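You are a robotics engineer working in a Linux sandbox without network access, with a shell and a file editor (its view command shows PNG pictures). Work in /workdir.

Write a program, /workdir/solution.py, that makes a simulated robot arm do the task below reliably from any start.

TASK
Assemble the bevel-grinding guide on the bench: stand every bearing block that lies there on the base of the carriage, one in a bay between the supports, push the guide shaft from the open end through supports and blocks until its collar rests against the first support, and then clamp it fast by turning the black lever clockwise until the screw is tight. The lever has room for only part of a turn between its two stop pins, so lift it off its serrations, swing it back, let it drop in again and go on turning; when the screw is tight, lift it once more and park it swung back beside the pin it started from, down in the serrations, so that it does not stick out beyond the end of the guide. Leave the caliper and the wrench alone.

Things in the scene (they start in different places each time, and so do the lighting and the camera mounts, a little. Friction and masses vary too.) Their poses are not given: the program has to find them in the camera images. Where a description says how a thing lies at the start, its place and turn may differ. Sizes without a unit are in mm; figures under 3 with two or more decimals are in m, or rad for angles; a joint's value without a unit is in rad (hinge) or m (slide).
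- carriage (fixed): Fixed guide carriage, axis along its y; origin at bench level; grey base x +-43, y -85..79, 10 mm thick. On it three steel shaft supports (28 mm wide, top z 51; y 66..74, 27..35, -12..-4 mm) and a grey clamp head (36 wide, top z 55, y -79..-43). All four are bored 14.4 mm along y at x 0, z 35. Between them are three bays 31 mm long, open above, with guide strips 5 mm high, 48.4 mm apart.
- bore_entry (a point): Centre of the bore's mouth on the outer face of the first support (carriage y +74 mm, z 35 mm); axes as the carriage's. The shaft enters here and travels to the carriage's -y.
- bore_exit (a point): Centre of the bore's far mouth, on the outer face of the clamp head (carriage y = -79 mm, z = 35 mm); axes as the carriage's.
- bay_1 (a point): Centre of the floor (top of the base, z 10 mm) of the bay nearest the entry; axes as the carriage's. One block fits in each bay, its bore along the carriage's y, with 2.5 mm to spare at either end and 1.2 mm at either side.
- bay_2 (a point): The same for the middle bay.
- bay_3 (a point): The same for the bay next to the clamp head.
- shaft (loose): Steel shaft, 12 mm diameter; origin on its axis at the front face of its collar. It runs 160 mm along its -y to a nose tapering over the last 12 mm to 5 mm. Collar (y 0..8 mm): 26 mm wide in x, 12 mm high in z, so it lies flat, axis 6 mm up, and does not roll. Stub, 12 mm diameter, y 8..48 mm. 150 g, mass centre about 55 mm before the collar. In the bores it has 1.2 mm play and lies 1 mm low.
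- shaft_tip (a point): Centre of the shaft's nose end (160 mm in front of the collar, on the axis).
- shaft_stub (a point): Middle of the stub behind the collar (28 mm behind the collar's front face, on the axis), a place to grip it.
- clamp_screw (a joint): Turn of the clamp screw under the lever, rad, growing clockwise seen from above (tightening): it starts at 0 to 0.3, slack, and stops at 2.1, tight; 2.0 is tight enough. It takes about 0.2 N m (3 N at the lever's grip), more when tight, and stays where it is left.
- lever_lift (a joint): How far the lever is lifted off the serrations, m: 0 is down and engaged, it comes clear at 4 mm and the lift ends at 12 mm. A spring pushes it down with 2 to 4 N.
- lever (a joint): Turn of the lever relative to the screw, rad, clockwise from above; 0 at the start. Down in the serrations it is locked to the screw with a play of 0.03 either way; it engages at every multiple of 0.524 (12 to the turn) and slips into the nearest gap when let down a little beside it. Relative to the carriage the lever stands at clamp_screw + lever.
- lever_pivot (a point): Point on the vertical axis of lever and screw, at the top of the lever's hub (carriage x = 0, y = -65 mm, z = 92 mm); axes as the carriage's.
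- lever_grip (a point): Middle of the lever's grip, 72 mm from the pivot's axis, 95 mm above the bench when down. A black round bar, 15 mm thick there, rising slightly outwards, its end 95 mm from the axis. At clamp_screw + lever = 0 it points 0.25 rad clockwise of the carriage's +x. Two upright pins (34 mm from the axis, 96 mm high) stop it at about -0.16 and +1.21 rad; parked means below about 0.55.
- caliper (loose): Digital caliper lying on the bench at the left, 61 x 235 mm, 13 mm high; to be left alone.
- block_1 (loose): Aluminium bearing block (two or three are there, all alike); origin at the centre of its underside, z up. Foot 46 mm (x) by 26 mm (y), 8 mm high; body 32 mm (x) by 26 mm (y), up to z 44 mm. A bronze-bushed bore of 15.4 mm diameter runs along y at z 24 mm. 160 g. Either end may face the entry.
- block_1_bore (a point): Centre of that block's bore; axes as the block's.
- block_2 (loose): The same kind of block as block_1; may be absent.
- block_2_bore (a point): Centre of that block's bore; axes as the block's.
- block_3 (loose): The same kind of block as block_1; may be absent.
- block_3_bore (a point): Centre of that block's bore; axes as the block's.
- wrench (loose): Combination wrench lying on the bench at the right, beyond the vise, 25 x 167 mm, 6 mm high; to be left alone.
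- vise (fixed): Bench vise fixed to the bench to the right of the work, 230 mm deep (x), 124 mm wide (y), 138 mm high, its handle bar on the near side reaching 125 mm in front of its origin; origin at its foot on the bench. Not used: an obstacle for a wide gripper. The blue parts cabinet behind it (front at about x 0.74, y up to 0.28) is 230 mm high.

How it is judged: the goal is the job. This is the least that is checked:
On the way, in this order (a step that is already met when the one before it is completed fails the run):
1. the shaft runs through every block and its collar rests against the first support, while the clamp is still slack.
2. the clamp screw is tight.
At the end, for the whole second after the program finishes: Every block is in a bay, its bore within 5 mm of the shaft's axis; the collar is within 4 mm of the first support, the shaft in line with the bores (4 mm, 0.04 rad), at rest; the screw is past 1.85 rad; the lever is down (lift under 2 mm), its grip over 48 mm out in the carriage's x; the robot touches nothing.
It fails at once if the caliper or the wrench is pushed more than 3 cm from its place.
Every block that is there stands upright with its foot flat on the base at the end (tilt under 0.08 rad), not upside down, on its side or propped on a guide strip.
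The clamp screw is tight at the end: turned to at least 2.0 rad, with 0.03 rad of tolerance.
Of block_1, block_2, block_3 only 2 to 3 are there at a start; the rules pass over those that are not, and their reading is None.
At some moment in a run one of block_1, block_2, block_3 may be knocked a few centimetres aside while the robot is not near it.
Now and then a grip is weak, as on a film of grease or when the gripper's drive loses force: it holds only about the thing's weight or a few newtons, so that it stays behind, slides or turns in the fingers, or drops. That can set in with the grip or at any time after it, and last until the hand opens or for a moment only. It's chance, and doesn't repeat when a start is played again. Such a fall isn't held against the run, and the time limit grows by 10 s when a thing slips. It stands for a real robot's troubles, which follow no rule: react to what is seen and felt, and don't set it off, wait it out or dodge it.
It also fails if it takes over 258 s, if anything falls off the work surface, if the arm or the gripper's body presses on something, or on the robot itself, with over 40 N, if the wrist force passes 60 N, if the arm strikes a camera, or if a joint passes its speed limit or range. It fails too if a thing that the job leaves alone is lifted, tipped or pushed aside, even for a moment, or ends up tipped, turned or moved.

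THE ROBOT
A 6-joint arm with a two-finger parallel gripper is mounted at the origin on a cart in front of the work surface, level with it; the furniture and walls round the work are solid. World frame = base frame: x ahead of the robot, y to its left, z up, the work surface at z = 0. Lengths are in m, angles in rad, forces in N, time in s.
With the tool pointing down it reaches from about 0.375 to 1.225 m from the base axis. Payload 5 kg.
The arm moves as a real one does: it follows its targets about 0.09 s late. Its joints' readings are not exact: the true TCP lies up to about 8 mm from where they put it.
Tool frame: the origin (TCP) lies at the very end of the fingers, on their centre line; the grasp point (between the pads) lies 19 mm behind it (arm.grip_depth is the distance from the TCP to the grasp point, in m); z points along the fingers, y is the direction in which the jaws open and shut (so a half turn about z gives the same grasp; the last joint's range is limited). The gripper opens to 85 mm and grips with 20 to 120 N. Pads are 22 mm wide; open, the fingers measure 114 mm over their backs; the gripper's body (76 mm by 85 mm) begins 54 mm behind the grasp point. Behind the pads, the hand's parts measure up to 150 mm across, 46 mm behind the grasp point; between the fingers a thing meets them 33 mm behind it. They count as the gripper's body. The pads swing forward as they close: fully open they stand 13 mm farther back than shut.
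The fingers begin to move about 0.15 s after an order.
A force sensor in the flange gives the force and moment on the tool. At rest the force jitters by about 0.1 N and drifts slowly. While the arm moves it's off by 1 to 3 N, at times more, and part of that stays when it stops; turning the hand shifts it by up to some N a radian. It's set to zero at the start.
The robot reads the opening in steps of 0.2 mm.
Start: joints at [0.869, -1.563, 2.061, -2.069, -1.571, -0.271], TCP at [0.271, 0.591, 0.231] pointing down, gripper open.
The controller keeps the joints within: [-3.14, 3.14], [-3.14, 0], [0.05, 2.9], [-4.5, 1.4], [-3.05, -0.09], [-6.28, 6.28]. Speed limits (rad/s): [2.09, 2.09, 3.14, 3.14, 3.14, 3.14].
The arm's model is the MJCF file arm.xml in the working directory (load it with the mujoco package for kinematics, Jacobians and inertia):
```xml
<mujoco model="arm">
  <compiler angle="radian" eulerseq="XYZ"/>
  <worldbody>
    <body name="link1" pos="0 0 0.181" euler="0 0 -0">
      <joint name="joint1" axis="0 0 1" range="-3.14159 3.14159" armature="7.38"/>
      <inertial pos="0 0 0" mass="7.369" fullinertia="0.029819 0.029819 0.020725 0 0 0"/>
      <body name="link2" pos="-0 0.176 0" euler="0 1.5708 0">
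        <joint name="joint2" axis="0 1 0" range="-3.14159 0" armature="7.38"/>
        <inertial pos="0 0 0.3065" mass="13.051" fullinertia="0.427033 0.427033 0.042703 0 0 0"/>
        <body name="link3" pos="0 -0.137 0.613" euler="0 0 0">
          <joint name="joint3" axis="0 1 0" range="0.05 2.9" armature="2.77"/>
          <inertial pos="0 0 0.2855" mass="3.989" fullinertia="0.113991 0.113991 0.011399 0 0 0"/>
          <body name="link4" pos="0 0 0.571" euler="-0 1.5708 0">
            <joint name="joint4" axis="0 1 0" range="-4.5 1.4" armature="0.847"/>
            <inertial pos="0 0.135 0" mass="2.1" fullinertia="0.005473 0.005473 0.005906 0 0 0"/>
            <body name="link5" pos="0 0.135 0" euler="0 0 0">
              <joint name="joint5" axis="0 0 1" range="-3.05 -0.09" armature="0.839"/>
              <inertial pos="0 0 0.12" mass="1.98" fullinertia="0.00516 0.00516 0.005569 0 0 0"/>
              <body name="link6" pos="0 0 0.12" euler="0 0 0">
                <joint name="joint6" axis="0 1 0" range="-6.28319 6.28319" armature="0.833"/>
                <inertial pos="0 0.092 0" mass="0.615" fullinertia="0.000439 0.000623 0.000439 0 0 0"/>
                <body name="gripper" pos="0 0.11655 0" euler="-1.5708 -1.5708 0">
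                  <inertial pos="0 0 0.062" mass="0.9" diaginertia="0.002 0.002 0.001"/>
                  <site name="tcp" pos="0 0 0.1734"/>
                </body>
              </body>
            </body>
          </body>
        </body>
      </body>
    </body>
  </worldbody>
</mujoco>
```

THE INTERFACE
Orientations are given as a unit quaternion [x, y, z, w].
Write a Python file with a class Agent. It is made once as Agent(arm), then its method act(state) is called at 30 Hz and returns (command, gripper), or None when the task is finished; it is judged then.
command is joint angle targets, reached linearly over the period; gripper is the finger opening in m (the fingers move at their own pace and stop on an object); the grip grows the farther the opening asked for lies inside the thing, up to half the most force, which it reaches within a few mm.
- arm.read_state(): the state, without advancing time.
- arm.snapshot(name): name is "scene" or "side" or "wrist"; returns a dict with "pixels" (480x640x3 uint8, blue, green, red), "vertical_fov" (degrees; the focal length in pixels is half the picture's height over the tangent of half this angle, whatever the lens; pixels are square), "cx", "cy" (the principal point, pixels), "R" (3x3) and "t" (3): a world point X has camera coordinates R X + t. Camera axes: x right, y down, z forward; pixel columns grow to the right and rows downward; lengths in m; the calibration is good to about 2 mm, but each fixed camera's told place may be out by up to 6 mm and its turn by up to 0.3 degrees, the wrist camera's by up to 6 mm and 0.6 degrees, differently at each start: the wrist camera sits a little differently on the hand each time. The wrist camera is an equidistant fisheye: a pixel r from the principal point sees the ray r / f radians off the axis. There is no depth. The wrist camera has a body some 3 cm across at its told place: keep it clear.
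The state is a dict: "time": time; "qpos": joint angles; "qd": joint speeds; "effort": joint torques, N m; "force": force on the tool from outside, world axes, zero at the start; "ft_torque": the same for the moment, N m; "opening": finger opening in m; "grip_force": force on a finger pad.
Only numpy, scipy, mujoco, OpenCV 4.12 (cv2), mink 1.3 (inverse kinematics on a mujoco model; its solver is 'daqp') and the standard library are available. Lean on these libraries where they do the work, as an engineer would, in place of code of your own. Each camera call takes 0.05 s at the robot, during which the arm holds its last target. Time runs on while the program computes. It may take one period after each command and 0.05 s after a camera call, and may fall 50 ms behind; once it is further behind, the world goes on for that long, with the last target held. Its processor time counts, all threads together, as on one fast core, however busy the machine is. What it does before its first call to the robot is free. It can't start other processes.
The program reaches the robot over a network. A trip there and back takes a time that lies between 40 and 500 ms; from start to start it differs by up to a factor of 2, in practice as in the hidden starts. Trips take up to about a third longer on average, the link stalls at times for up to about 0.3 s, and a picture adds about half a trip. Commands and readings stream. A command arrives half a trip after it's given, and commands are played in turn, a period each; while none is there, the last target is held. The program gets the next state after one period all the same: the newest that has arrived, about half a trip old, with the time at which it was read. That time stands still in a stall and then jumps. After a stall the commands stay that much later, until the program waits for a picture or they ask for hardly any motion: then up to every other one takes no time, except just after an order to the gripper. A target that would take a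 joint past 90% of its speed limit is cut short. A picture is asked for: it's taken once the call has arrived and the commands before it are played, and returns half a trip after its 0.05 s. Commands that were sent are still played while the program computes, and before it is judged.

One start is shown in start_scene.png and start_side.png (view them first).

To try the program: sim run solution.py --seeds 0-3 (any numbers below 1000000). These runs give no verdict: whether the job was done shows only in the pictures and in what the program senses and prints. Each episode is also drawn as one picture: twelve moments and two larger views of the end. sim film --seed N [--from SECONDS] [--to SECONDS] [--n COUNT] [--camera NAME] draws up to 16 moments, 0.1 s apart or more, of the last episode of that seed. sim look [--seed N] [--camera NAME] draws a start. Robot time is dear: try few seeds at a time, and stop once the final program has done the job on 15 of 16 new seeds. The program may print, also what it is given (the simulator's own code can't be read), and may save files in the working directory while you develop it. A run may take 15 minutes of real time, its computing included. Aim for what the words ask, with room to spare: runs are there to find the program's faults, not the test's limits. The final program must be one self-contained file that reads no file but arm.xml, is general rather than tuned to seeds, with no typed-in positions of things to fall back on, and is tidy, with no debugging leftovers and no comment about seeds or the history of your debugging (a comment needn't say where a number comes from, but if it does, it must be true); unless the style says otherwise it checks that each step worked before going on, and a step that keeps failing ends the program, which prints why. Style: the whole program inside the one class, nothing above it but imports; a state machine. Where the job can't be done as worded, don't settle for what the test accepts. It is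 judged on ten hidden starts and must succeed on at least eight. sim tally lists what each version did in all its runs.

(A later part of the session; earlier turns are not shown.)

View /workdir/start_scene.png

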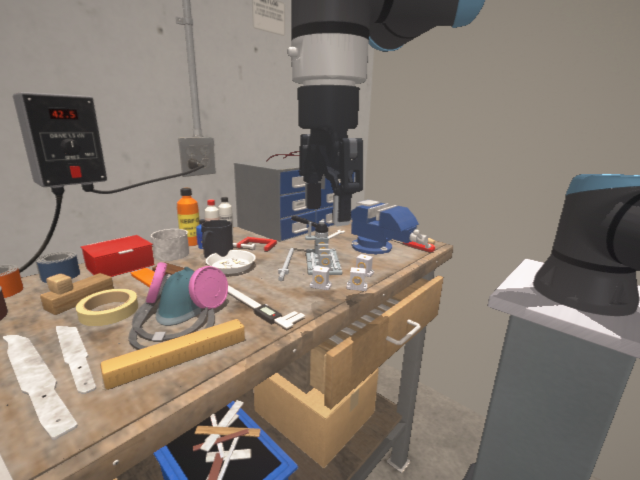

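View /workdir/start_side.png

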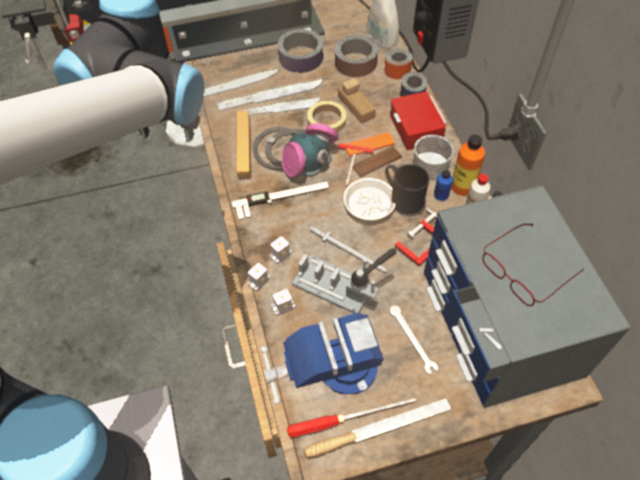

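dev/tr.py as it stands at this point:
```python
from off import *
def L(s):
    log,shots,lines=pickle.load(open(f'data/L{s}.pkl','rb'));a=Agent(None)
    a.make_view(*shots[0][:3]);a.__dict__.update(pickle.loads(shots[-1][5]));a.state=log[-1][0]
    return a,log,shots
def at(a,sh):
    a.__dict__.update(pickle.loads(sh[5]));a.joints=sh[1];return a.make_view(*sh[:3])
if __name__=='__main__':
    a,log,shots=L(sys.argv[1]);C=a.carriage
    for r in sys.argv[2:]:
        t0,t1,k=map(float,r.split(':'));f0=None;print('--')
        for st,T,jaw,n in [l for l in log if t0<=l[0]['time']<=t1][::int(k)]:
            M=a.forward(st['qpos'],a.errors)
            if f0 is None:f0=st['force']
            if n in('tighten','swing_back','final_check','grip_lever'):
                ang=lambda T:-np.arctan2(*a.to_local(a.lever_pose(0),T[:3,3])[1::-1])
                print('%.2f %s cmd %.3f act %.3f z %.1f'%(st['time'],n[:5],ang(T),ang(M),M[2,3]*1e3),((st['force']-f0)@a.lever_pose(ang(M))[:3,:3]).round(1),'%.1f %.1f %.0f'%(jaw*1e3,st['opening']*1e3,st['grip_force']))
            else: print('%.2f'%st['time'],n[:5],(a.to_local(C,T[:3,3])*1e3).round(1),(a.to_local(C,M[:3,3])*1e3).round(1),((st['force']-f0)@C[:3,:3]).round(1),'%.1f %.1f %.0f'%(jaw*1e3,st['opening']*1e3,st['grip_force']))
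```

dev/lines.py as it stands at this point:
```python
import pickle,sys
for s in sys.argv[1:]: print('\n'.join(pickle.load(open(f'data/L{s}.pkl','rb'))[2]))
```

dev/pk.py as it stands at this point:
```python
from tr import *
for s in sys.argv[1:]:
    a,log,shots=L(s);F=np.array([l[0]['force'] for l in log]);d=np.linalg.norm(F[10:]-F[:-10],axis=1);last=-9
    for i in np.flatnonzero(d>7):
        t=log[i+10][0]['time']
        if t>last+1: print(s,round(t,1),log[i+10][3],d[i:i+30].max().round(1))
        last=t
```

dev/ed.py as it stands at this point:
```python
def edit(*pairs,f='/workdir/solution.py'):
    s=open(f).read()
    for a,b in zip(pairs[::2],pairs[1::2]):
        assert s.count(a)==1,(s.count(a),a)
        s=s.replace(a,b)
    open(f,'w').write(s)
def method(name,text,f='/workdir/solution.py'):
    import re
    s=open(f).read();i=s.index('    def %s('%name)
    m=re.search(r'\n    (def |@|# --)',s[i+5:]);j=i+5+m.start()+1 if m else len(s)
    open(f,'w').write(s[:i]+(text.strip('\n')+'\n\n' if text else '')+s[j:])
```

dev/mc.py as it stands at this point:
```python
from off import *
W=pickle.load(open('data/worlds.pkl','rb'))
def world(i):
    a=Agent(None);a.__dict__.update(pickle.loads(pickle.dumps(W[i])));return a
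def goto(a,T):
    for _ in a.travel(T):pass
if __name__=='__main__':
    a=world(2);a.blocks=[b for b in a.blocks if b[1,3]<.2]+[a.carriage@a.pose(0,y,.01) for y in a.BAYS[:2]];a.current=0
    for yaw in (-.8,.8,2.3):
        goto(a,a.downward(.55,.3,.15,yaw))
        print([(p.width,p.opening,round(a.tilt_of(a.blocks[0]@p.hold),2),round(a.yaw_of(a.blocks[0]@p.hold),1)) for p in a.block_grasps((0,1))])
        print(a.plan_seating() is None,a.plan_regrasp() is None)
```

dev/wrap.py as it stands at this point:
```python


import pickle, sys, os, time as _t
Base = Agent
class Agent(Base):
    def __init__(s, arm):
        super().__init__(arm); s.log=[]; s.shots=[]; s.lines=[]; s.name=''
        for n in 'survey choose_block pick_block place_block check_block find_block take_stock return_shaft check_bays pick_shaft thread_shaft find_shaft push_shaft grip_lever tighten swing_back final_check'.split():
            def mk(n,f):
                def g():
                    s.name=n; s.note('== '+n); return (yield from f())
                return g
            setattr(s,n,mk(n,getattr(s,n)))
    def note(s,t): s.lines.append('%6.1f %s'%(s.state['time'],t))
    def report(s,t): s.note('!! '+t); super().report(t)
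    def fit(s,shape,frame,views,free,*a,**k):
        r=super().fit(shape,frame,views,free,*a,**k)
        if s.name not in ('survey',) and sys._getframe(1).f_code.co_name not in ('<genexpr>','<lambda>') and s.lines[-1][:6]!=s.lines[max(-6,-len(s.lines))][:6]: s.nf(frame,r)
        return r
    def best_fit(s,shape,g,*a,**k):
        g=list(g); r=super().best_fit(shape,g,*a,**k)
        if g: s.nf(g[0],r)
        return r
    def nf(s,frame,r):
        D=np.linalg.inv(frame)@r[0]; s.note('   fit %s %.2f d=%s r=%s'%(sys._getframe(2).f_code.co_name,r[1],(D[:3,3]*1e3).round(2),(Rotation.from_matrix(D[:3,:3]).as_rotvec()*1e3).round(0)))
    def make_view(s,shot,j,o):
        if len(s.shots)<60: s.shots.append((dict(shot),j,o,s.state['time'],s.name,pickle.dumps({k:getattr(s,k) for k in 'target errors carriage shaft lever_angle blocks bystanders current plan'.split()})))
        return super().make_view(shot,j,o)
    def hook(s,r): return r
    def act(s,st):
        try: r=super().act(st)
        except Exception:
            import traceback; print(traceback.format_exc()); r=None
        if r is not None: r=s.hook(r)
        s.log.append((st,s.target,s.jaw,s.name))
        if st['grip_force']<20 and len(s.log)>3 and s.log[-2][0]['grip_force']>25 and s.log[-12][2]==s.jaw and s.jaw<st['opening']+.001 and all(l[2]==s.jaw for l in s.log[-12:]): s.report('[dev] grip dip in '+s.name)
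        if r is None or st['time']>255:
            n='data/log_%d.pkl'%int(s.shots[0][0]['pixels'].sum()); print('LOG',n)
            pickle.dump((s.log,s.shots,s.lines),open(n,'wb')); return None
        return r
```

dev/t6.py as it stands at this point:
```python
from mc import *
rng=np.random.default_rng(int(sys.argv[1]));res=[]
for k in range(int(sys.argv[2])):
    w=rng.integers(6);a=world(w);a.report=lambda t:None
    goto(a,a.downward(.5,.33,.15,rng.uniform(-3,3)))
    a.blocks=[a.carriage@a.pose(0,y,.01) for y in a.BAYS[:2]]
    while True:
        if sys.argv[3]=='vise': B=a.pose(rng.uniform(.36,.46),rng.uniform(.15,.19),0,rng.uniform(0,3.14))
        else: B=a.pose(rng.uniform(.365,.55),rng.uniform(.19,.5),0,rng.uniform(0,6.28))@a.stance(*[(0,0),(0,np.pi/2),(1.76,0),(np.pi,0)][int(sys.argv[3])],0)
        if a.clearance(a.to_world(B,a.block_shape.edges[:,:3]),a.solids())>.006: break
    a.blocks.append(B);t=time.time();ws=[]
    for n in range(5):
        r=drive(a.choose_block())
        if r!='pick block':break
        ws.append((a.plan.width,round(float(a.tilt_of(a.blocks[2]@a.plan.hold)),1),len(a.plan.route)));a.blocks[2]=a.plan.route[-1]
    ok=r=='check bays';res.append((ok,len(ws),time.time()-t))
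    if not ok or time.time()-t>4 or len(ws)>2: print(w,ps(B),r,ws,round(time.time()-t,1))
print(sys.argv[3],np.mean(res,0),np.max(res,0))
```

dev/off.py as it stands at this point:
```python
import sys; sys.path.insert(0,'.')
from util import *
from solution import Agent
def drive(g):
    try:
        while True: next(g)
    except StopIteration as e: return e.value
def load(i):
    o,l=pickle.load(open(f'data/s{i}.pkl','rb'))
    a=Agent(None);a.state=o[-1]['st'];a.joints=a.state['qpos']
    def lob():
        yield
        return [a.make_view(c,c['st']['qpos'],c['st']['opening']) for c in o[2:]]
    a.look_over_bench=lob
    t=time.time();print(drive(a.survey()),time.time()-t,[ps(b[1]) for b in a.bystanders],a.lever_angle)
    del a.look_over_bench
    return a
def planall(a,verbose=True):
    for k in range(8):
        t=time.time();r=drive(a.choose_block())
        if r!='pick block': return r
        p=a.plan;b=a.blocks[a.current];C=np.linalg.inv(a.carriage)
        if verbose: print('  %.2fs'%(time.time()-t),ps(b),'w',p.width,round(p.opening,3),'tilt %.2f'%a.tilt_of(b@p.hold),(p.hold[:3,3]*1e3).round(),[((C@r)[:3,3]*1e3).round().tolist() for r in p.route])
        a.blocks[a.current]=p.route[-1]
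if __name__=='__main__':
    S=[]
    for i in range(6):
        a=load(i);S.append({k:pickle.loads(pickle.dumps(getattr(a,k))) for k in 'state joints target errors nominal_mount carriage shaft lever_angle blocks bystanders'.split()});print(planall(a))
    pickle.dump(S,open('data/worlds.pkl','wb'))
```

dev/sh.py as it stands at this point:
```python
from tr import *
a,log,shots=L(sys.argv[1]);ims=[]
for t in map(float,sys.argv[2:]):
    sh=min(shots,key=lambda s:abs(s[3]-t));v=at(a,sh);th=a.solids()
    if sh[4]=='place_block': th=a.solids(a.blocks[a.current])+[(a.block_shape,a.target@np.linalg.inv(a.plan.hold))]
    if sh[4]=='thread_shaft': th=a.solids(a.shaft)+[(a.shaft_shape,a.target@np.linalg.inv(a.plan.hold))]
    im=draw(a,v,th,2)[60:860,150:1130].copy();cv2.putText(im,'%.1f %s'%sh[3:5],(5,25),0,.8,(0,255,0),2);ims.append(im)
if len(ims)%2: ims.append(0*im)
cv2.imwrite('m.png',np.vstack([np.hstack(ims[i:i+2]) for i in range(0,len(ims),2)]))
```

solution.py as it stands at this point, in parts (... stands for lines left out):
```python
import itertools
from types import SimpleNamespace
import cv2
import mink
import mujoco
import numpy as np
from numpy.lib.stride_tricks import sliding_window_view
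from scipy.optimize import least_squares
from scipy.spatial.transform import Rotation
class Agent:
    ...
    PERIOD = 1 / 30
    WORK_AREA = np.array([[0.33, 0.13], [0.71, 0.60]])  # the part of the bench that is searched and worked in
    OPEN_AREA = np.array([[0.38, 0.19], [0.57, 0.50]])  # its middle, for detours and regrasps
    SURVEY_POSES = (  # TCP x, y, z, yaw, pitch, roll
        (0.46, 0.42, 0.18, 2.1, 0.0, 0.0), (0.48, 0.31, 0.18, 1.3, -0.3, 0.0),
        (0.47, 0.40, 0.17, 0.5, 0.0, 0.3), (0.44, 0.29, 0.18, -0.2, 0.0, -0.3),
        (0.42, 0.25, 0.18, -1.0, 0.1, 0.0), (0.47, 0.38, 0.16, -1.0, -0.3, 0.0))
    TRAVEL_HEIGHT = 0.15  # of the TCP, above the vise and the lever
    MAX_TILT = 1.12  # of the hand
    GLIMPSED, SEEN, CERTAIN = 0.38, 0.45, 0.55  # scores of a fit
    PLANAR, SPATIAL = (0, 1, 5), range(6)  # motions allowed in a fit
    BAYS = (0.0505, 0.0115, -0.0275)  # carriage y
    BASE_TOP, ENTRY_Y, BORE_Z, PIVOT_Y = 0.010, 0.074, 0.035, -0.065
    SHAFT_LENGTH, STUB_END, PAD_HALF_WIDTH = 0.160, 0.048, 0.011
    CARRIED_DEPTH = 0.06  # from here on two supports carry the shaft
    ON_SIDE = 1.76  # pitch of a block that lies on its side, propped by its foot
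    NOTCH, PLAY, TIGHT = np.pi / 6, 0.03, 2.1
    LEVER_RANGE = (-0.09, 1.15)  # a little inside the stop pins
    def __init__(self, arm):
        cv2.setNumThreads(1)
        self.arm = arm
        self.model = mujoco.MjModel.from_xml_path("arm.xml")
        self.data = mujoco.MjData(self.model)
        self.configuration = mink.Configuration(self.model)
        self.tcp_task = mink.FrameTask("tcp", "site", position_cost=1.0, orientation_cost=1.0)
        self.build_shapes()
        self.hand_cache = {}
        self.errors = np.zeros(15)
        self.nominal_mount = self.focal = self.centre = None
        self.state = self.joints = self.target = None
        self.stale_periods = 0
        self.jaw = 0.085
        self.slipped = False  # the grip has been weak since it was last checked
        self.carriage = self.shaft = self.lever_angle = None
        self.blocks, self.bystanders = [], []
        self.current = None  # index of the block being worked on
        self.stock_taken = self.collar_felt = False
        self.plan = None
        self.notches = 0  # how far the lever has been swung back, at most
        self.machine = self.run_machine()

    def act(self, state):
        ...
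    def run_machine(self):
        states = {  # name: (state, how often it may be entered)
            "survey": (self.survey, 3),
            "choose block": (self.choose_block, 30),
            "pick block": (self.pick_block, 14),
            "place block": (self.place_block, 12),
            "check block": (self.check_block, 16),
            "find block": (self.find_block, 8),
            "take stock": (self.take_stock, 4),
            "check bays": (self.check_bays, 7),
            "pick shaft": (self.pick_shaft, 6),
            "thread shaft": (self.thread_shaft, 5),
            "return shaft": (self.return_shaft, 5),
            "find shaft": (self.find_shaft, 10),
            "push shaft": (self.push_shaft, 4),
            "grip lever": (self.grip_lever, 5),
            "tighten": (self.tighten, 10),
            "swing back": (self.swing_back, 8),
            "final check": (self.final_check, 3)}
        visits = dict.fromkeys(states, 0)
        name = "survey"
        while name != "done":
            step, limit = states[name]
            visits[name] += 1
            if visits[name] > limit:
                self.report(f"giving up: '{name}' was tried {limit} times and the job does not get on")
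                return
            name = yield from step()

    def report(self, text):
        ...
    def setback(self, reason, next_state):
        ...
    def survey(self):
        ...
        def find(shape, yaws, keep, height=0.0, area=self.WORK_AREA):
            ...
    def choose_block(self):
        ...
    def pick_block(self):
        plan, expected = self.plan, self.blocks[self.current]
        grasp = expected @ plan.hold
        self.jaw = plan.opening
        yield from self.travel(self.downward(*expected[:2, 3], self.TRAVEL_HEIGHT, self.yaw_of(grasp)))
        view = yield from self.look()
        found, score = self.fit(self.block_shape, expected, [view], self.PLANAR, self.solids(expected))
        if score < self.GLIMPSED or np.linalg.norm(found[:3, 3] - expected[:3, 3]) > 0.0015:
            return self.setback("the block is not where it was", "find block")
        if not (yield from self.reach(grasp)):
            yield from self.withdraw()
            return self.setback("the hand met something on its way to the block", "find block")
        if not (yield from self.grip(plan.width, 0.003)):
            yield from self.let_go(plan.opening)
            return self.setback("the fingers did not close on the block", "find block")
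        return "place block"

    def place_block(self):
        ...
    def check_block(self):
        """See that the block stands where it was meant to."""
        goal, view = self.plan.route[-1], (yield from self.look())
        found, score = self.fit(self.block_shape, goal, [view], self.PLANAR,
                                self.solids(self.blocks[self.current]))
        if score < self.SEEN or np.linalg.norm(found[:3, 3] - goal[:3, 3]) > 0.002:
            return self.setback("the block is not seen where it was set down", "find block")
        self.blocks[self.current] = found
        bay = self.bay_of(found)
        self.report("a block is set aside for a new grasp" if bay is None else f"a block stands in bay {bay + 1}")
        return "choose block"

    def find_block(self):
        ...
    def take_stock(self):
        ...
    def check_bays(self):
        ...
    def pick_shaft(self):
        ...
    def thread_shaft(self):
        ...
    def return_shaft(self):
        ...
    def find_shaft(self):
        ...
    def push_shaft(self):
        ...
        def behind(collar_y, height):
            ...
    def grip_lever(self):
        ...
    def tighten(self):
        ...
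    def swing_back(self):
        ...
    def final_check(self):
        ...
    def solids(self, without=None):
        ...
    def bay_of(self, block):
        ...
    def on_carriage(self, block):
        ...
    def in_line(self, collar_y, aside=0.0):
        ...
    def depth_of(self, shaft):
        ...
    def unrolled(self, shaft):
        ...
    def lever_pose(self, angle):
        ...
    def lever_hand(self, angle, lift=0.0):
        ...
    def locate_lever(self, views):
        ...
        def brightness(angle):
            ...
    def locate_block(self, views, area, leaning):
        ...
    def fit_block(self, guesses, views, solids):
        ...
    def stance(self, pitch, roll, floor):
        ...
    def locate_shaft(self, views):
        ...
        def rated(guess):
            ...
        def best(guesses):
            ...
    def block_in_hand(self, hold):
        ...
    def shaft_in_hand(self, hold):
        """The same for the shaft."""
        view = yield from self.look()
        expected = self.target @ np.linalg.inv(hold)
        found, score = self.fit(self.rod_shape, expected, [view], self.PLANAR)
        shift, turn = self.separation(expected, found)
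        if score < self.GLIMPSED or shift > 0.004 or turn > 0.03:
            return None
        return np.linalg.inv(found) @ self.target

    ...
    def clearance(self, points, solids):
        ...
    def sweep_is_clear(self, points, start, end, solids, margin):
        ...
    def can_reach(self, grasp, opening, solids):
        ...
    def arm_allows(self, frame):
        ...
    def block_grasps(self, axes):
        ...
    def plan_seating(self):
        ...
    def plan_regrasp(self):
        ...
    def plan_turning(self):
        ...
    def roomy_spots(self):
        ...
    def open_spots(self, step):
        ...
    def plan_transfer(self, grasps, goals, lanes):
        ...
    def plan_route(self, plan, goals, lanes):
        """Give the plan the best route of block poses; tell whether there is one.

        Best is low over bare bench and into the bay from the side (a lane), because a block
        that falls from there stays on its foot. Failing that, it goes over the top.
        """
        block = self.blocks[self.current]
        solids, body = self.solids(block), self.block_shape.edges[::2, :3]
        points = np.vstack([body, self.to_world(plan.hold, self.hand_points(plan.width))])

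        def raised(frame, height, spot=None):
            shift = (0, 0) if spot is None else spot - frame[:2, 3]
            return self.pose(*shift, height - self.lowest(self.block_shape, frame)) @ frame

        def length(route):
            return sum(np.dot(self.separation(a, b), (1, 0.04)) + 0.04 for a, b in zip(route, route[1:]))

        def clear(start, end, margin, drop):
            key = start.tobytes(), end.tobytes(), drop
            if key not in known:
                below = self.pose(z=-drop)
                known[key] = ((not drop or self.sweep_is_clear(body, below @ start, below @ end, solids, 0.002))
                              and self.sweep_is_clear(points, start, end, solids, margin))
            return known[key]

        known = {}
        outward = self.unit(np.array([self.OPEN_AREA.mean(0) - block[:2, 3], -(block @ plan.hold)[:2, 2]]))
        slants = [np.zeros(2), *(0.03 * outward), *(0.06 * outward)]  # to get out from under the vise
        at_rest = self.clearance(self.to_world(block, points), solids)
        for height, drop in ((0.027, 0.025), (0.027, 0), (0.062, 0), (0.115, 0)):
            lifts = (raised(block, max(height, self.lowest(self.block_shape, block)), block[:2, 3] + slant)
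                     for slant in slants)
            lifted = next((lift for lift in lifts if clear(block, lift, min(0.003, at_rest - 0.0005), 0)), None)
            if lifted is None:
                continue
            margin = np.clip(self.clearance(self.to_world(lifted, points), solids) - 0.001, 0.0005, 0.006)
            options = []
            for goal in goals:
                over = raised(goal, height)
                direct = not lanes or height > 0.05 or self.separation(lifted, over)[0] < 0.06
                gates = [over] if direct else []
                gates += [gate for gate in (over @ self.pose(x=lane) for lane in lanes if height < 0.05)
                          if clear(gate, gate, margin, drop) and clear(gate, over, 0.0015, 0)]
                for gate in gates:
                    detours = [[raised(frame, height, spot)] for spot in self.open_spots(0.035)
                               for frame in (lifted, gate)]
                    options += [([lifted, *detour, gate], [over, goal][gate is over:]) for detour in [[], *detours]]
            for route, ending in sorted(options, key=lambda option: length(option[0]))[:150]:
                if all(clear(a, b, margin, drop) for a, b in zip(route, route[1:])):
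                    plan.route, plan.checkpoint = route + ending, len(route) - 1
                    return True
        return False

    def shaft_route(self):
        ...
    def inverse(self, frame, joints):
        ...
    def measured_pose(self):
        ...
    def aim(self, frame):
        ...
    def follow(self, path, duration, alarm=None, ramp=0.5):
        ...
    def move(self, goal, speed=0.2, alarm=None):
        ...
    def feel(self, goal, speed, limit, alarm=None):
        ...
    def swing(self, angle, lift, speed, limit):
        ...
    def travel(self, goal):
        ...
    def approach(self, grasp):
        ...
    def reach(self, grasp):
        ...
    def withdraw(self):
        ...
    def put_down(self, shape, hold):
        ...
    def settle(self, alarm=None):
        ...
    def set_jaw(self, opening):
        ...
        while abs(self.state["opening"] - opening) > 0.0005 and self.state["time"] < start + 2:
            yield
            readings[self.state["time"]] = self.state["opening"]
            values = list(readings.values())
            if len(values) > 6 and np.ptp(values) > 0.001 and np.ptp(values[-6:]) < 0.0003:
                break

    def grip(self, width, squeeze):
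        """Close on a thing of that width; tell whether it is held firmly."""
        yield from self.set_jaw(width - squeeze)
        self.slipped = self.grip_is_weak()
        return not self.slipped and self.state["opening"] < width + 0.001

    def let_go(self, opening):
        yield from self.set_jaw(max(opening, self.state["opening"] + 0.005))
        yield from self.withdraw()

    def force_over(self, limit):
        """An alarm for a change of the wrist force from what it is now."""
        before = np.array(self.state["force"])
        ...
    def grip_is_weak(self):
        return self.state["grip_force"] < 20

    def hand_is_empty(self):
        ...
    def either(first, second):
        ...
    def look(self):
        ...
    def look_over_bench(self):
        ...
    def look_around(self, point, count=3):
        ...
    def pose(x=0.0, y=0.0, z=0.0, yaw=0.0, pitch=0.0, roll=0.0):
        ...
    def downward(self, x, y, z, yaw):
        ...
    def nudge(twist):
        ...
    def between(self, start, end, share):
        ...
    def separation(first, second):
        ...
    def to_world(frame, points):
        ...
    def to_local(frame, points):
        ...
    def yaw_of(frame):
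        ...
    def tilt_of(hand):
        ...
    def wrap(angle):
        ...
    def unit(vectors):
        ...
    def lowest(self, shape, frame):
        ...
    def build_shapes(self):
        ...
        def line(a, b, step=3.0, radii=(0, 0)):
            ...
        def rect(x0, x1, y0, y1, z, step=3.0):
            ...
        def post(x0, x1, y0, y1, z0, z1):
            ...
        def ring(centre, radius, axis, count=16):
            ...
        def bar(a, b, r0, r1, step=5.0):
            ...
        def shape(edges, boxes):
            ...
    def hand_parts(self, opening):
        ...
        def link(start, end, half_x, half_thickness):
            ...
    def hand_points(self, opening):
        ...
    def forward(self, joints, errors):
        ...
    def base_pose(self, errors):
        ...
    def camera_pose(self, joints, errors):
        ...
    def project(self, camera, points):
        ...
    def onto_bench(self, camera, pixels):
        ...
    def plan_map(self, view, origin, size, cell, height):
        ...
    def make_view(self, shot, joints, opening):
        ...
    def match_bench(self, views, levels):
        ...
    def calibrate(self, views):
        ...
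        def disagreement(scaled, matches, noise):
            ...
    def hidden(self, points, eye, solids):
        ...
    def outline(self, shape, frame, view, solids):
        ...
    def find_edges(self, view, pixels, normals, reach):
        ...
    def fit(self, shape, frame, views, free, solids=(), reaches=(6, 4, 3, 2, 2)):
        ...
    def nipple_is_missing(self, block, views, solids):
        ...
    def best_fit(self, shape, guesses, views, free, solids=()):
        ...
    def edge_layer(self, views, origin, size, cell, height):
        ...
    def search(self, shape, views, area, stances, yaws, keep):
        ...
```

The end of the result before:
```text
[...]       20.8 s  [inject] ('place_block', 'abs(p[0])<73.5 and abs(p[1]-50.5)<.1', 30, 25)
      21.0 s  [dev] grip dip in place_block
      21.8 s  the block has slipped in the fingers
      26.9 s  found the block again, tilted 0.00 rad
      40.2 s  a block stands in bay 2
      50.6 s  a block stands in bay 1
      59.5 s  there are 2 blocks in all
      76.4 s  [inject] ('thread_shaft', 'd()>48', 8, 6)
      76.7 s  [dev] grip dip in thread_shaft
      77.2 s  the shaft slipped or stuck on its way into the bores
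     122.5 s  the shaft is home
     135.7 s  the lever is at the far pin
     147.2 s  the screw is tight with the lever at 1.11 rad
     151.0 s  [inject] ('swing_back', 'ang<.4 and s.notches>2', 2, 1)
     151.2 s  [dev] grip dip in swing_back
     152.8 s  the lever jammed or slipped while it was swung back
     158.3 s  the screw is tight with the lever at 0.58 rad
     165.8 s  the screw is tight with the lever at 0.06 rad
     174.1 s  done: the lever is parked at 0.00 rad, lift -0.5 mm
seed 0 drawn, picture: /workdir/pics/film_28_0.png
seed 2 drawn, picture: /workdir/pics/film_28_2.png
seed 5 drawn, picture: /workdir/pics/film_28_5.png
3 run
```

```bash
cd /workdir; python3 dev/tr.py 2 47.1:48.6:2 60.2:61:2 ; python3 dev/lines.py 2 5| grep -v rated | awk '$1>44 && $1<123' | grep -v 'fit_block' | cut -c1-110; python3 dev/pk.py 5
```

```text
--
47.12 pick_ [ 87.2 197.3  21. ] [ 87.1 197.3  21. ] [0. 0. 0.] 29.0 32.6 0
47.18 pick_ [ 87.2 197.3  21. ] [ 87.4 197.2  21.2] [ 0.6 -0.4  2.8] 29.0 30.8 62
47.24 pick_ [ 87.2 197.3  21. ] [ 87.4 197.2  21.2] [-0.4  0.1  3.1] 29.0 30.8 62
47.31 place [ 87.2 197.3  21. ] [ 87.4 197.3  21.2] [ 0.2 -0.1  2.9] 29.0 30.8 62
47.38 place [ 87.2 197.3  22.6] [ 87.3 197.3  21.1] [-0.6 -0.1 -1.6] 29.0 31.7 20
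47.45 place [ 87.2 197.3  27.3] [ 87.2 197.3  21.1] [ 0.  -0.2 -0.9] 29.0 31.9 9
47.52 place [ 87.2 197.3  34.5] [ 87.  197.3  21.9] [-1.   0.3 -1.5] 29.0 31.9 8
47.58 place [ 87.2 197.3  41.7] [ 86.9 197.3  25.1] [-0.5  0.6 -1.7] 29.0 31.9 7
47.65 place [ 87.2 197.3  46.4] [ 86.9 197.3  30.8] [-0.3  0.5 -1.4] 29.0 31.9 6
47.72 place [ 87.2 197.3  48. ] [ 87.  197.3  37.9] [-0.6  0.   0.5] 29.0 31.9 4
47.78 place [ 87.2 197.3  48. ] [ 87.2 197.3  43.7] [0.  0.9 0.2] 29.0 30.1 0
47.85 place [ 87.2 197.3  48. ] [ 87.4 197.2  47. ] [ 0.6 -0.1  0.5] 29.0 29.1 0
47.91 place [ 87.2 197.3  48. ] [ 87.4 197.3  47.9] [ 0.5  0.3 -0.4] 29.0 28.9 0
47.98 place [ 87.2 197.3  48. ] [ 87.3 197.3  48.1] [ 0.4  0.  -0.7] 29.0 28.9 0
48.17 place [ 87.2 197.3  48. ] [ 87.2 197.3  48. ] [ 0.7  0.1 -0.6] 46.0 28.9 0
48.24 place [ 87.2 197.3  48. ] [ 87.1 197.3  48. ] [ 0.6 -0.4 -0.8] 46.0 28.9 0
48.30 place [ 87.2 197.3  48. ] [ 87.1 197.3  48. ] [ 0.5 -0.2 -0.7] 46.0 28.9 0
48.38 place [ 87.2 197.3  48. ] [ 87.2 197.3  48. ] [ 0.5 -0.2 -0.6] 46.0 29.6 0
48.44 place [ 87.2 197.3  48. ] [ 87.2 197.3  48. ] [ 0.5 -0.2 -0.6] 46.0 38.7 0
48.51 place [ 87.2 197.3  48. ] [ 87.2 197.3  48. ] [ 0.5 -0.3 -0.4] 46.0 45.7 0
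48.57 place [ 87.2 197.3  48.9] [ 87.2 197.3  48. ] [ 0.6 -0.3 -0.5] 46.0 45.9 0
--
60.23 place [ 84.3 196.1  48. ] [ 86.9 197.3  48. ] [0. 0. 0.] 29.0 30.8 61
60.29 place [ 81.8 194.9  48. ] [ 86.3 197.1  47.9] [-0.4 -0.4 -0.1] 29.0 30.8 61
60.36 place [ 78.1 193.2  48. ] [ 85.1 196.5  47.9] [-0.3 -0.3  0.5] 29.0 30.8 61
60.42 place [ 73.2 190.9  48. ] [ 83.4 195.7  47.9] [ 1.4 -0.6  1.2] 29.0 30.8 61
60.49 place [ 67.1 188.   48. ] [ 80.2 194.2  47.9] [1.2 0.3 0.7] 29.0 31.7 13
60.56 place [ 59.6 184.5  48. ] [ 76.  192.3  47.9] [ 1.2 -0.5 -0. ] 29.0 31.0 43
60.62 place [ 51.  180.5  48. ] [ 70.7 189.7  47.9] [ 1.4 -0.2  0.7] 29.0 30.5 61
60.69 place [ 41.3 175.9  48. ] [ 64.1 186.6  47.9] [ 0.9 -0.   0.3] 29.0 30.5 61
60.76 place [ 30.7 170.9  48. ] [ 56.2 182.9  47.9] [ 0.4 -1.6  1.5] 29.0 30.5 61
60.82 place [ 19.4 165.6  48. ] [ 48.4 179.2  47.9] [ 0.5 -1.5  1.6] 29.0 30.5 61
60.89 place [  7.7 160.1  48. ] [ 37.3 174.   47.9] [ 1.9 -0.1  0.7] 29.0 30.5 61
60.95 place [ -4.3 154.5  48. ] [ 27.8 169.5  47.9] [0.8 0.4 0.7] 29.0 30.5 61
  47.3 == place_block
  47.4 !! [dev] grip dip in place_block
  48.1    fit block_in_hand 0.12 d=[  0.     6.96 -27.23] r=[35. -0. -0.]
  48.1 !! the block has slipped in the fingers
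  49.4 == find_block
  52.5 !! found the block again, tilted 0.00 rad
  52.5 == choose_block
  53.1 == pick_block
  56.2    fit pick_block 0.69 d=[ 0.   -0.17  0.  ] r=[0. 0. 1.]
  59.5 == place_block
  60.5 !! [dev] grip dip in place_block
  62.2    fit block_in_hand 0.60 d=[-0.   -0.05 -4.94] r=[6. 0. 0.]
  64.1    fit block_in_hand 0.61 d=[ 0.   -0.06 -4.87] r=[ 7.  0. -0.]
  68.2 == check_block
  68.6    fit check_block 0.64 d=[-0.26 -0.    0.  ] r=[0. 0. 5.]
  68.6 !! a block stands in bay 3
  68.6 == choose_block
  68.6 == check_bays
  71.9 == pick_shaft
  76.9 == thread_shaft
  77.7    fit shaft_in_hand 0.55 d=[-0.26 -0.53  0.  ] r=[-0.  0.  2.]
  88.2 == find_shaft
  90.5 == push_shaft
 101.9 == find_shaft
 104.1 !! the shaft is home
 104.1 == check_bays
 108.3 == grip_lever
 111.3    fit locate_lever 0.76 d=[0. 0. 0.] r=[  0.   0. -16.]
 114.5 == tighten
 117.5 !! the lever is at the far pin
 117.5 == swing_back
  44.8 == place_block
  45.9    fit block_in_hand 0.62 d=[ 0.    0.07 -0.75] r=[ 3. -0. -0.]
  50.2 == check_block
  50.6    fit check_block 0.66 d=[ 0.04 -0.08  0.  ] r=[0. 0. 1.]
  50.6 !! a block stands in bay 1
  50.6 == choose_block
  50.6 == take_stock
  59.5 !! there are 2 blocks in all
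  59.5 == choose_block
  60.5 == check_bays
  63.9 == pick_shaft
  65.5    fit pick_shaft 0.64 d=[ 0.37 -0.16  0.  ] r=[0. 0. 9.]
  68.8 == thread_shaft
  69.8    fit shaft_in_hand 0.57 d=[-0.99 -0.27  0.  ] r=[0. 0. 6.]
  76.4 !! [inject] ('thread_shaft', 'd()>48', 8, 6)
  76.7 !! [dev] grip dip in thread_shaft
  77.2 !! the shaft slipped or stuck on its way into the bores
  77.2 == return_shaft
  86.4 == find_shaft
  88.9 == pick_shaft
  94.8 == thread_shaft
  95.8    fit shaft_in_hand 0.55 d=[-1.03 -0.61  0.  ] r=[0. 0. 7.]
 106.5 == find_shaft
 108.9 == push_shaft
 120.2 == find_shaft
 122.5 !! the shaft is home
 122.5 == check_bays
5 7.3 survey 7.2
5 18.5 place_block 7.0
5 32.3 pick_block 39.9
5 38.5 place_block 11.1
5 44.6 pick_block 35.8
5 48.8 place_block 10.4
5 57.4 take_stock 7.2
5 68.7 pick_shaft 9.6
5 77.1 thread_shaft 29.3
5 85.0 return_shaft 24.4
5 119.0 push_shaft 9.9
5 147.5 tighten 9.6
5 158.7 tighten 8.0
5 166.1 tighten 7.1
```

```bash
cd /workdir/dev; python3 - <<'E'
from ed import *
method('place_block','''
    def carry_block(self):
        """Carry the block along its route; see how it sits in the hand at the end and after a slip."""
        plan, alarm = self.plan, self.either(self.force_over(30), self.hand_is_empty)
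        for waypoint in plan.route:
            if not (yield from self.move(waypoint @ plan.hold, 0.09, alarm)):
                return self.setback("the block dropped or met something on its way", "abandon block")
            if self.slipped or waypoint is plan.route[-1]:
                if not (yield from self.review_hold()) or self.grip_is_weak():
                    return self.setback("the block has slipped in the fingers", "abandon block")
        return "place block"

    def place_block(self):
        """Creep in over the goal, where a block that slides could jam, and set it down."""
        plan = self.plan
        while self.separation(self.target, plan.over @ plan.hold)[0] > 0.001:
            weak = self.grip_is_weak()
            arrived = yield from self.feel(plan.over @ plan.hold, 0.03, 8,
                                           self.hand_is_empty if weak else lambda: self.slipped)
            fresh_slip = self.slipped and not weak
            if not (arrived or fresh_slip) or (self.slipped and not (yield from self.review_hold())):
                return self.setback("the block slipped or stuck on its way into the bay", "abandon block")
        yield from self.feel(plan.goal @ plan.hold, 0.01, 5)
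        self.blocks[self.current] = plan.goal
        yield from self.let_go(plan.opening)
        return "check block"

    def abandon_block(self):
        """If the fingers still have the block, lower it until it rests on something; let go."""
        block = self.blocks[self.current] = self.measured_pose() @ np.linalg.inv(self.plan.hold)
        down = self.pose(z=0.001 - self.lowest(self.block_shape, block))
        yield from self.feel(down @ self.target, 0.01, 5, self.hand_is_empty)
        yield from self.let_go(self.plan.opening)
        return "find block"
''')
method('block_in_hand','''
    def review_hold(self):
        """See how the block sits in the fingers and make up for a shift; tell whether that was possible."""
        plan = self.plan
        yield from self.settle()
        self.slipped = False
        view = yield from self.look()
        expected = self.target @ np.linalg.inv(plan.hold)
        free = (1, 2, 3) if abs(plan.hold[0, 1]) > 0.5 else (0, 2, 4)
        guesses = [self.pose(z=-slide) @ expected for slide in (0, 0.004, 0.008, 0.012)]
        found, score = self.best_fit(self.block_shape, guesses, [view], free)
        shift, turn = self.separation(expected, found)
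        if score < self.SEEN or shift > 0.014 or turn > 0.15:
            return False
        if shift > 0.0015 or turn > 0.03:
            self.report(f"the block has slid {1e3 * shift:.0f} mm in the fingers")
            plan.hold = np.linalg.inv(found) @ self.target
            yield from self.move(expected @ plan.hold, 0.03)
        return True
''')
method('grip','''
    def grip(self, width, squeeze):
        """Close on a thing of that width; tell whether it is held firmly."""
        yield from self.set_jaw(width - squeeze)
        self.least_grip = max(20.0, 0.6 * self.state["grip_force"])
        self.slipped = self.grip_is_weak()
        return not self.slipped and self.state["opening"] < width + 0.001
''')
edit('''            return self.setback("the fingers did not close on the block", "find block")
        return "place block"''','''            return self.setback("the fingers did not close on the block", "find block")
        return "carry block"''',
'''            "place block": (self.place_block, 12),''','''            "carry block": (self.carry_block, 12),
            "place block": (self.place_block, 12),
            "abandon block": (self.abandon_block, 6),''',
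'self.state["grip_force"] < 20','self.state["grip_force"] < self.least_grip',
"        self.slipped = False  #","        self.least_grip = 0.0\n        self.slipped = False  #",
'''        goal, view = self.plan.route[-1], (yield from self.look())
        found, score = self.fit(self.block_shape, goal, [view], self.PLANAR,
                                self.solids(self.blocks[self.current]))''','''        goal, view = self.plan.goal, (yield from self.look())
        found, score = self.fit(self.block_shape, goal, [view], self.PLANAR, self.solids(goal))''',
"((0.027, 0.025), (0.027, 0), (0.062, 0), (0.115, 0))","((0.03, 0.028), (0.042, 0.024), (0.08, 0), (0.115, 0))",
"[([lifted, *detour, gate], [over, goal][gate is over:]) for","[([lifted, *detour, gate], over, goal) for",
"for route, ending in sorted","for route, over, goal in sorted",
"plan.route, plan.checkpoint = route + ending, len(route) - 1","plan.route, plan.over, plan.goal = route, over, goal",
'''                direct = not lanes or height > 0.05 or self.separation(lifted, over)[0] < 0.06
                gates = [over] if direct else []
''','''                offset = self.to_local(over, lifted[:3, 3])
                if lanes and abs(offset[0]) < max(lanes) and abs(offset[1]) < 0.006:
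                    gate = over @ self.pose(x=offset[0])  # the block lies in this bay's lane already
                    if clear(lifted, gate, 0.0, 0) and clear(gate, over, 0.0015, 0):
                        plan.route, plan.over, plan.goal = [lifted, gate], over, goal
                        return True
                gates = [over] if not lanes or height > 0.05 else []
''',
"self.fit(self.rod_shape, expected, [view], self.PLANAR)","self.fit(self.rod_shape, expected, [view], self.PLANAR, self.solids(self.shaft))")
edit('''                if lanes and abs(offset[0]) < max(lanes) and abs(offset[1]) < 0.006:
                    gate = over @ self.pose(x=offset[0])  # the block lies in this bay's lane already
                    if clear(lifted, gate, 0.0, 0) and clear(gate, over, 0.0015, 0):
                        plan.route, plan.over, plan.goal = [lifted, gate], over, goal
                        return True
''','''                gate = over @ self.pose(x=offset[0])
                in_lane = lanes and abs(offset[0]) < max(lanes) and np.less(self.separation(lifted, gate), (0.012, 0.7)).all()
                if in_lane and clear(gate, over, 0.0015, 0):
                    plan.route, plan.over, plan.goal = [lifted, gate], over, goal
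                    return True
''')
edit("pick_block place_block","pick_block carry_block abandon_block place_block",f='wrap.py')
E
cd ..; sed -i 's/plan.route\[-1\]/plan.goal/; s/=p.route\[-1\]/=p.goal/' dev/t6.py dev/off.py; sed -i "s/sh\[4\]=='place_block'/sh[4] in('place_block','carry_block')/" dev/sh.py
cat > dev/drops.py <<'E'
# where does a block end up if it falls in the lane, and can the planner fetch it?
from mc import *
import mujoco
a=world(3);cs=a.carriage_shape
box=lambda sh,ex='':''.join('<geom type="box" pos="%s" size="%s" %s/>'%(' '.join(map(str,(l+h)/2)),' '.join(map(str,(h-l)/2)),ex) for l,h in zip(sh.low,sh.high))
m=mujoco.MjModel.from_xml_string('<mujoco><option timestep=".001" cone="elliptic"/><default><geom friction=".5" solref=".005 1"/></default><worldbody><geom type="plane" size="1 1 1"/>%s<body><freejoint/>%s</body></worldbody></mujoco>'%(box(cs),box(a.block_shape,'density="4000"')))
rng=np.random.default_rng(int(sys.argv[1]))
for k in range(14):
    w=rng.integers(6);a=world(w);a.report=lambda t:None;goto(a,a.downward(.5,.33,.15,0));bay=rng.integers(3);x=-rng.uniform(0,72)
    d=mujoco.MjData(m);d.qpos[:3]=x/1e3,a.BAYS[bay]+rng.normal()*.0007,.03;d.qvel[0]=.03;d.qvel[3:]=rng.normal(size=3)*.3
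    mujoco.mj_step(m,d,1200);T=np.eye(4);T[:3,3]=d.xpos[1];T[:3,:3]=d.xmat[1].reshape(3,3);T[2,3]+=.0004
    a.blocks=[a.carriage@a.pose(0,y,.01) for i,y in enumerate(a.BAYS) if i!=bay]+[a.carriage@T];ws=[]
    for n in range(5):
        r=drive(a.choose_block())
        if r!='pick block':break
        ws.append((a.plan.width,round(float(a.tilt_of(a.blocks[2]@a.plan.hold)),1),len(a.plan.route),round(float(a.plan.over[2,3]),3)));a.blocks[2]=a.plan.goal
    print(w,bay,round(x),ps(T),r,ws)
E
export OMP_NUM_THREADS=1; (for i in 1 2; do python3 dev/drops.py $i > a$i & done; python3 dev/t6.py 5 80 vise > a3 & python3 dev/off.py > a4; wait); cat a1 a2 a3; grep -v found a4 | cut -c1-220
```

```text
2 1 -68 [-66.4  12.    0.4][-1.22  0.    0.  ] check bays [(0.032, 0.0, 2, 0.03)]
1 2 -29 [-27.8 -27.2  15.4][ 0.53 -0.03 -0.  ] check bays [(0.032, 0.0, 2, 0.03)]
4 0 -57 [-54.3  50.2   6.7][ -0.13 -15.85   0.02] check bays [(0.032, 0.3, 2, 0.03)]
5 0 -19 [-17.1  50.4  14.1][ 1.11 10.41  0.18] check bays [(0.032, 0.2, 2, 0.03)]
4 2 -52 [-47.1 -27.5   8.8][ -0.02 -21.39   0.  ] check bays [(0.032, 0.4, 2, 0.03)]
1 0 -45 [-70.2  49.2  24.5][-178.33  -79.   -180.  ] check bays [(0.026, 0.0, 2, 0.054), (0.026, 1.0, 2, 0.03), (0.032, 0.0, 2, 0.03)]
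4 1 -33 [-62.3  11.9  24.5][179.7 -79.  180. ] check bays [(0.026, 0.0, 3, 0.054), (0.026, 1.0, 2, 0.03), (0.032, 0.0, 3, 0.03)]
4 0 -60 [-58.1  50.5   6.1][ -0.41 -14.26   0.03] check bays [(0.032, 0.3, 2, 0.03)]
3 2 -49 [-44.4 -27.2   9.5][ -2.95 -23.24   0.29] check bays [(0.032, 0.4, 2, 0.03)]
2 0 -62 [-59.1  51.2   5.9][ -0.2  -13.88   0.03] check bays [(0.032, 0.2, 2, 0.03)]
5 0 -46 [-43.5  50.    9.7][ -0.03 -23.81   0.01] check bays [(0.032, 0.4, 2, 0.03)]
4 1 -58 [-55.5  10.4   6.5][ -0.15 -15.32   0.02] check bays [(0.032, 0.3, 2, 0.03)]
4 1 -42 [-68.8  12.5  24.5][ 178.46  -79.   -180.  ] check bays [(0.026, 0.0, 2, 0.054), (0.026, 1.0, 2, 0.03), (0.032, 0.0, 3, 0.03)]
2 2 -48 [-44.7 -26.8   9.4][ -1.06 -22.93   0.02] check bays [(0.032, 0.4, 2, 0.03)]
5 0 -21 [-19.6  50.2  14.5][ 0.74 11.38  0.13] check bays [(0.032, 0.2, 2, 0.03)]
5 0 -4 [-2.6 50.7 12.7][-0.08  7.06 -0.  ] check bays [(0.032, 0.1, 2, 0.03)]
4 1 -48 [-45.1  11.9   9.2][ -0.41 -22.56   0.02] check bays [(0.032, 0.4, 2, 0.03)]
2 1 -13 [-11.8  12.1  13.5][0.27 8.91 0.02] check bays [(0.032, 0.2, 2, 0.03)]
5 0 -67 [-62.6  52.5   5.5][ -3.18 -12.94   0.03] check bays [(0.032, 0.2, 2, 0.03)]
5 0 -64 [-59.7  51.1   5.9][  1.57 -13.79  -0.03] check bays [(0.032, 0.2, 2, 0.03)]
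3 1 -43 [-68.9   9.8  24.5][-178.32  -79.   -180.  ] check bays [(0.026, 0.0, 3, 0.054), (0.026, 1.0, 2, 0.03), (0.032, 0.0, 3, 0.03)]
0 2 -36 [-62.  -28.7  24.5][-178.59  -79.    180.  ] check bays [(0.026, 0.0, 2, 0.054), (0.026, 1.0, 2, 0.03), (0.032, 0.0, 2, 0.03)]
1 0 -3 [ 0.5 51.4  9.9][-1.14  0.    0.  ] check bays []
2 1 -70 [-67.7  13.2   0.4][-1.05  0.    0.  ] check bays [(0.032, 0.0, 2, 0.03)]
5 0 -13 [-11.4  50.4  13.4][-0.93  8.76 -0.12] check bays [(0.032, 0.2, 2, 0.03)]
1 1 -35 [-61.5  12.3  24.5][179.99 -79.   180.  ] check bays [(0.026, 0.0, 2, 0.054), (0.026, 1.0, 2, 0.03), (0.032, 0.0, 2, 0.03)]
0 1 -44 [-70.4  10.4  24.5][-178.14  -79.    180.  ] check bays [(0.026, 0.0, 2, 0.054), (0.026, 1.0, 2, 0.03), (0.032, 0.0, 2, 0.03)]
5 1 -3 [ 0.6 11.2  9.9][0.81 0.   0.  ] check bays []
5 [364.7 150.7   0. ][44.39  0.    0.  ] take stock [] 0.8
vise [0.99 1.31 0.29] [1.   2.   1.22]
choose block 5.091256141662598 ['[710. 600.   0.][0. 0. 0.]', '[469.3  89.9   0. ][-0.16  0.    0.  ]', '[487. 559.   0.][7.02 0.   0.  ]'] 0.19495146162361557
  0.27s [374.9 325.    0. ][84.41  0.    0.  ] w 0.032 0.046 tilt 0.00 [-0.  0. 21.] [[-100.0, 72.0, 30.0], [-74.0, 50.0, 30.0]]
  0.14s [406.7 249.6   0. ][103.5   0.    0. ] w 0.032 0.046 tilt 0.00 [-0.  0. 21.] [[-129.0, -5.0, 30.0], [-74.0, 12.0, 30.0]]
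take stock
choose block 5.299015283584595 ['[710. 600.   0.][0. 0. 0.]', '[468.9  90.    0. ][-0.35  0.    0.  ]', '[477.6 538.5   0. ][-6.98  0.    0.  ]'] 0.29449490958056584
  0.21s [397.6 420.5   0. ][63.47  0.    0.  ] w 0.032 0.046 tilt 0.00 [-0.  0. 21.] [[22.0, 133.0, 30.0], [-66.0, 106.0, 30.0], [-74.0, 50.0, 30.0]]
  0.09s [418.3 205.5   0. ][22.69  0.    0.  ] w 0.032 0.046 tilt 0.00 [-0.  0. 21.] [[-158.0, 13.0, 30.0], [-74.0, 11.0, 30.0]]
take stock
choose block 4.447862863540649 ['[710. 600.   0.][0. 0. 0.]', '[469.3  89.6   0. ][-0.31  0.    0.  ]', '[479.7 572.9   0. ][0.99 0.   0.  ]'] 0.23818612893172045
  0.20s [402.8 170.4   0. ][12.84  0.    0.  ] w 0.032 0.046 tilt 0.47 [-0. -4. 22.] [[-186.0, 35.0, 30.0], [-74.0, 50.0, 30.0]]
  0.34s [471.2 384.1   0. ][150.94   0.     0.  ] w 0.032 0.046 tilt 0.00 [ 0. -0. 21.] [[13.0, 138.0, 30.0], [-65.0, 140.0, 30.0], [-74.0, 12.0, 30.0]]
  0.57s [482.3 478.4   0. ][54.81  0.    0.  ] w 0.032 0.046 tilt 0.00 [-0.  0. 21.] [[87.0, 197.0, 30.0], [-90.0, 115.0, 30.0], [-74.0, -27.0, 30.0]]
check bays
choose block 4.938246488571167 ['[710. 600.   0.][0. 0. 0.]', '[469.4  89.7   0. ][-0.22  0.    0.  ]', '[500.8 554.3   0. ][3.9 0.  0. ]'] 0.0963539017202268
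  0.22s [365.6 270.2   0. ][94.69  0.    0.  ] w 0.032 0.046 tilt 0.00 [-0.  0. 21.] [[-132.0, 95.0, 30.0], [-74.0, 50.0, 30.0]]
  0.30s [386.  420.4   0. ][115.19   0.     0.  ] w 0.032 0.046 tilt 0.00 [-0.  0. 21.] [[2.0, 166.0, 30.0], [-83.0, 69.0, 30.0], [-74.0, 11.0, 30.0]]
  0.10s [426.5 208.6   0. ][76.6  0.   0. ] w 0.032 0.046 tilt 0.00 [-0.  0. 21.] [[-147.0, 10.0, 30.0], [-74.0, -28.0, 30.0]]
check bays
choose block 4.916867017745972 ['[710. 600.   0.][0. 0. 0.]', '[469.3  89.5   0. ][-0.33  0.    0.  ]', '[483.8 562.2   0. ][6.43 0.   0.  ]'] 0.04113699656287766
  0.16s [382.8 328.3   0. ][8.71 0.   0.  ] w 0.032 0.046 tilt 0.00 [-0.  0. 21.] [[-89.0, 129.0, 30.0], [-74.0, 50.0, 30.0]]
  0.18s [406.9 435.4   0. ][48.54  0.    0.  ] w 0.032 0.046 tilt 0.00 [-0.  0. 21.] [[4.0, 189.0, 42.0], [74.0, 11.0, 42.0]]
  0.09s [461.  216.3   0. ][128.08   0.     0.  ] w 0.032 0.046 tilt 0.00 [ 0. -0. 21.] [[-111.0, -5.0, 30.0], [-74.0, -27.0, 30.0]]
check bays
choose block 4.841286659240723 ['[710. 600.   0.][0. 0. 0.]', '[469.   89.8   0. ][-0.18  0.    0.  ]', '[493.3 566.7   0. ][-3.35  0.    0.  ]'] 0.07542284679628514
  0.20s [372.4 388.3   0. ][71.58  0.    0.  ] w 0.032 0.046 tilt 0.00 [-0.  0. 21.] [[-22.0, 157.0, 30.0], [-88.0, 91.0, 30.0], [-74.0, 50.0, 30.0]]
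  0.09s [389.4 221.3   0. ][132.14   0.     0.  ] w 0.032 0.046 tilt 0.00 [ 0. -0. 21.] [[-138.0, 35.0, 30.0], [-74.0, 11.0, 30.0]]
take stock
```

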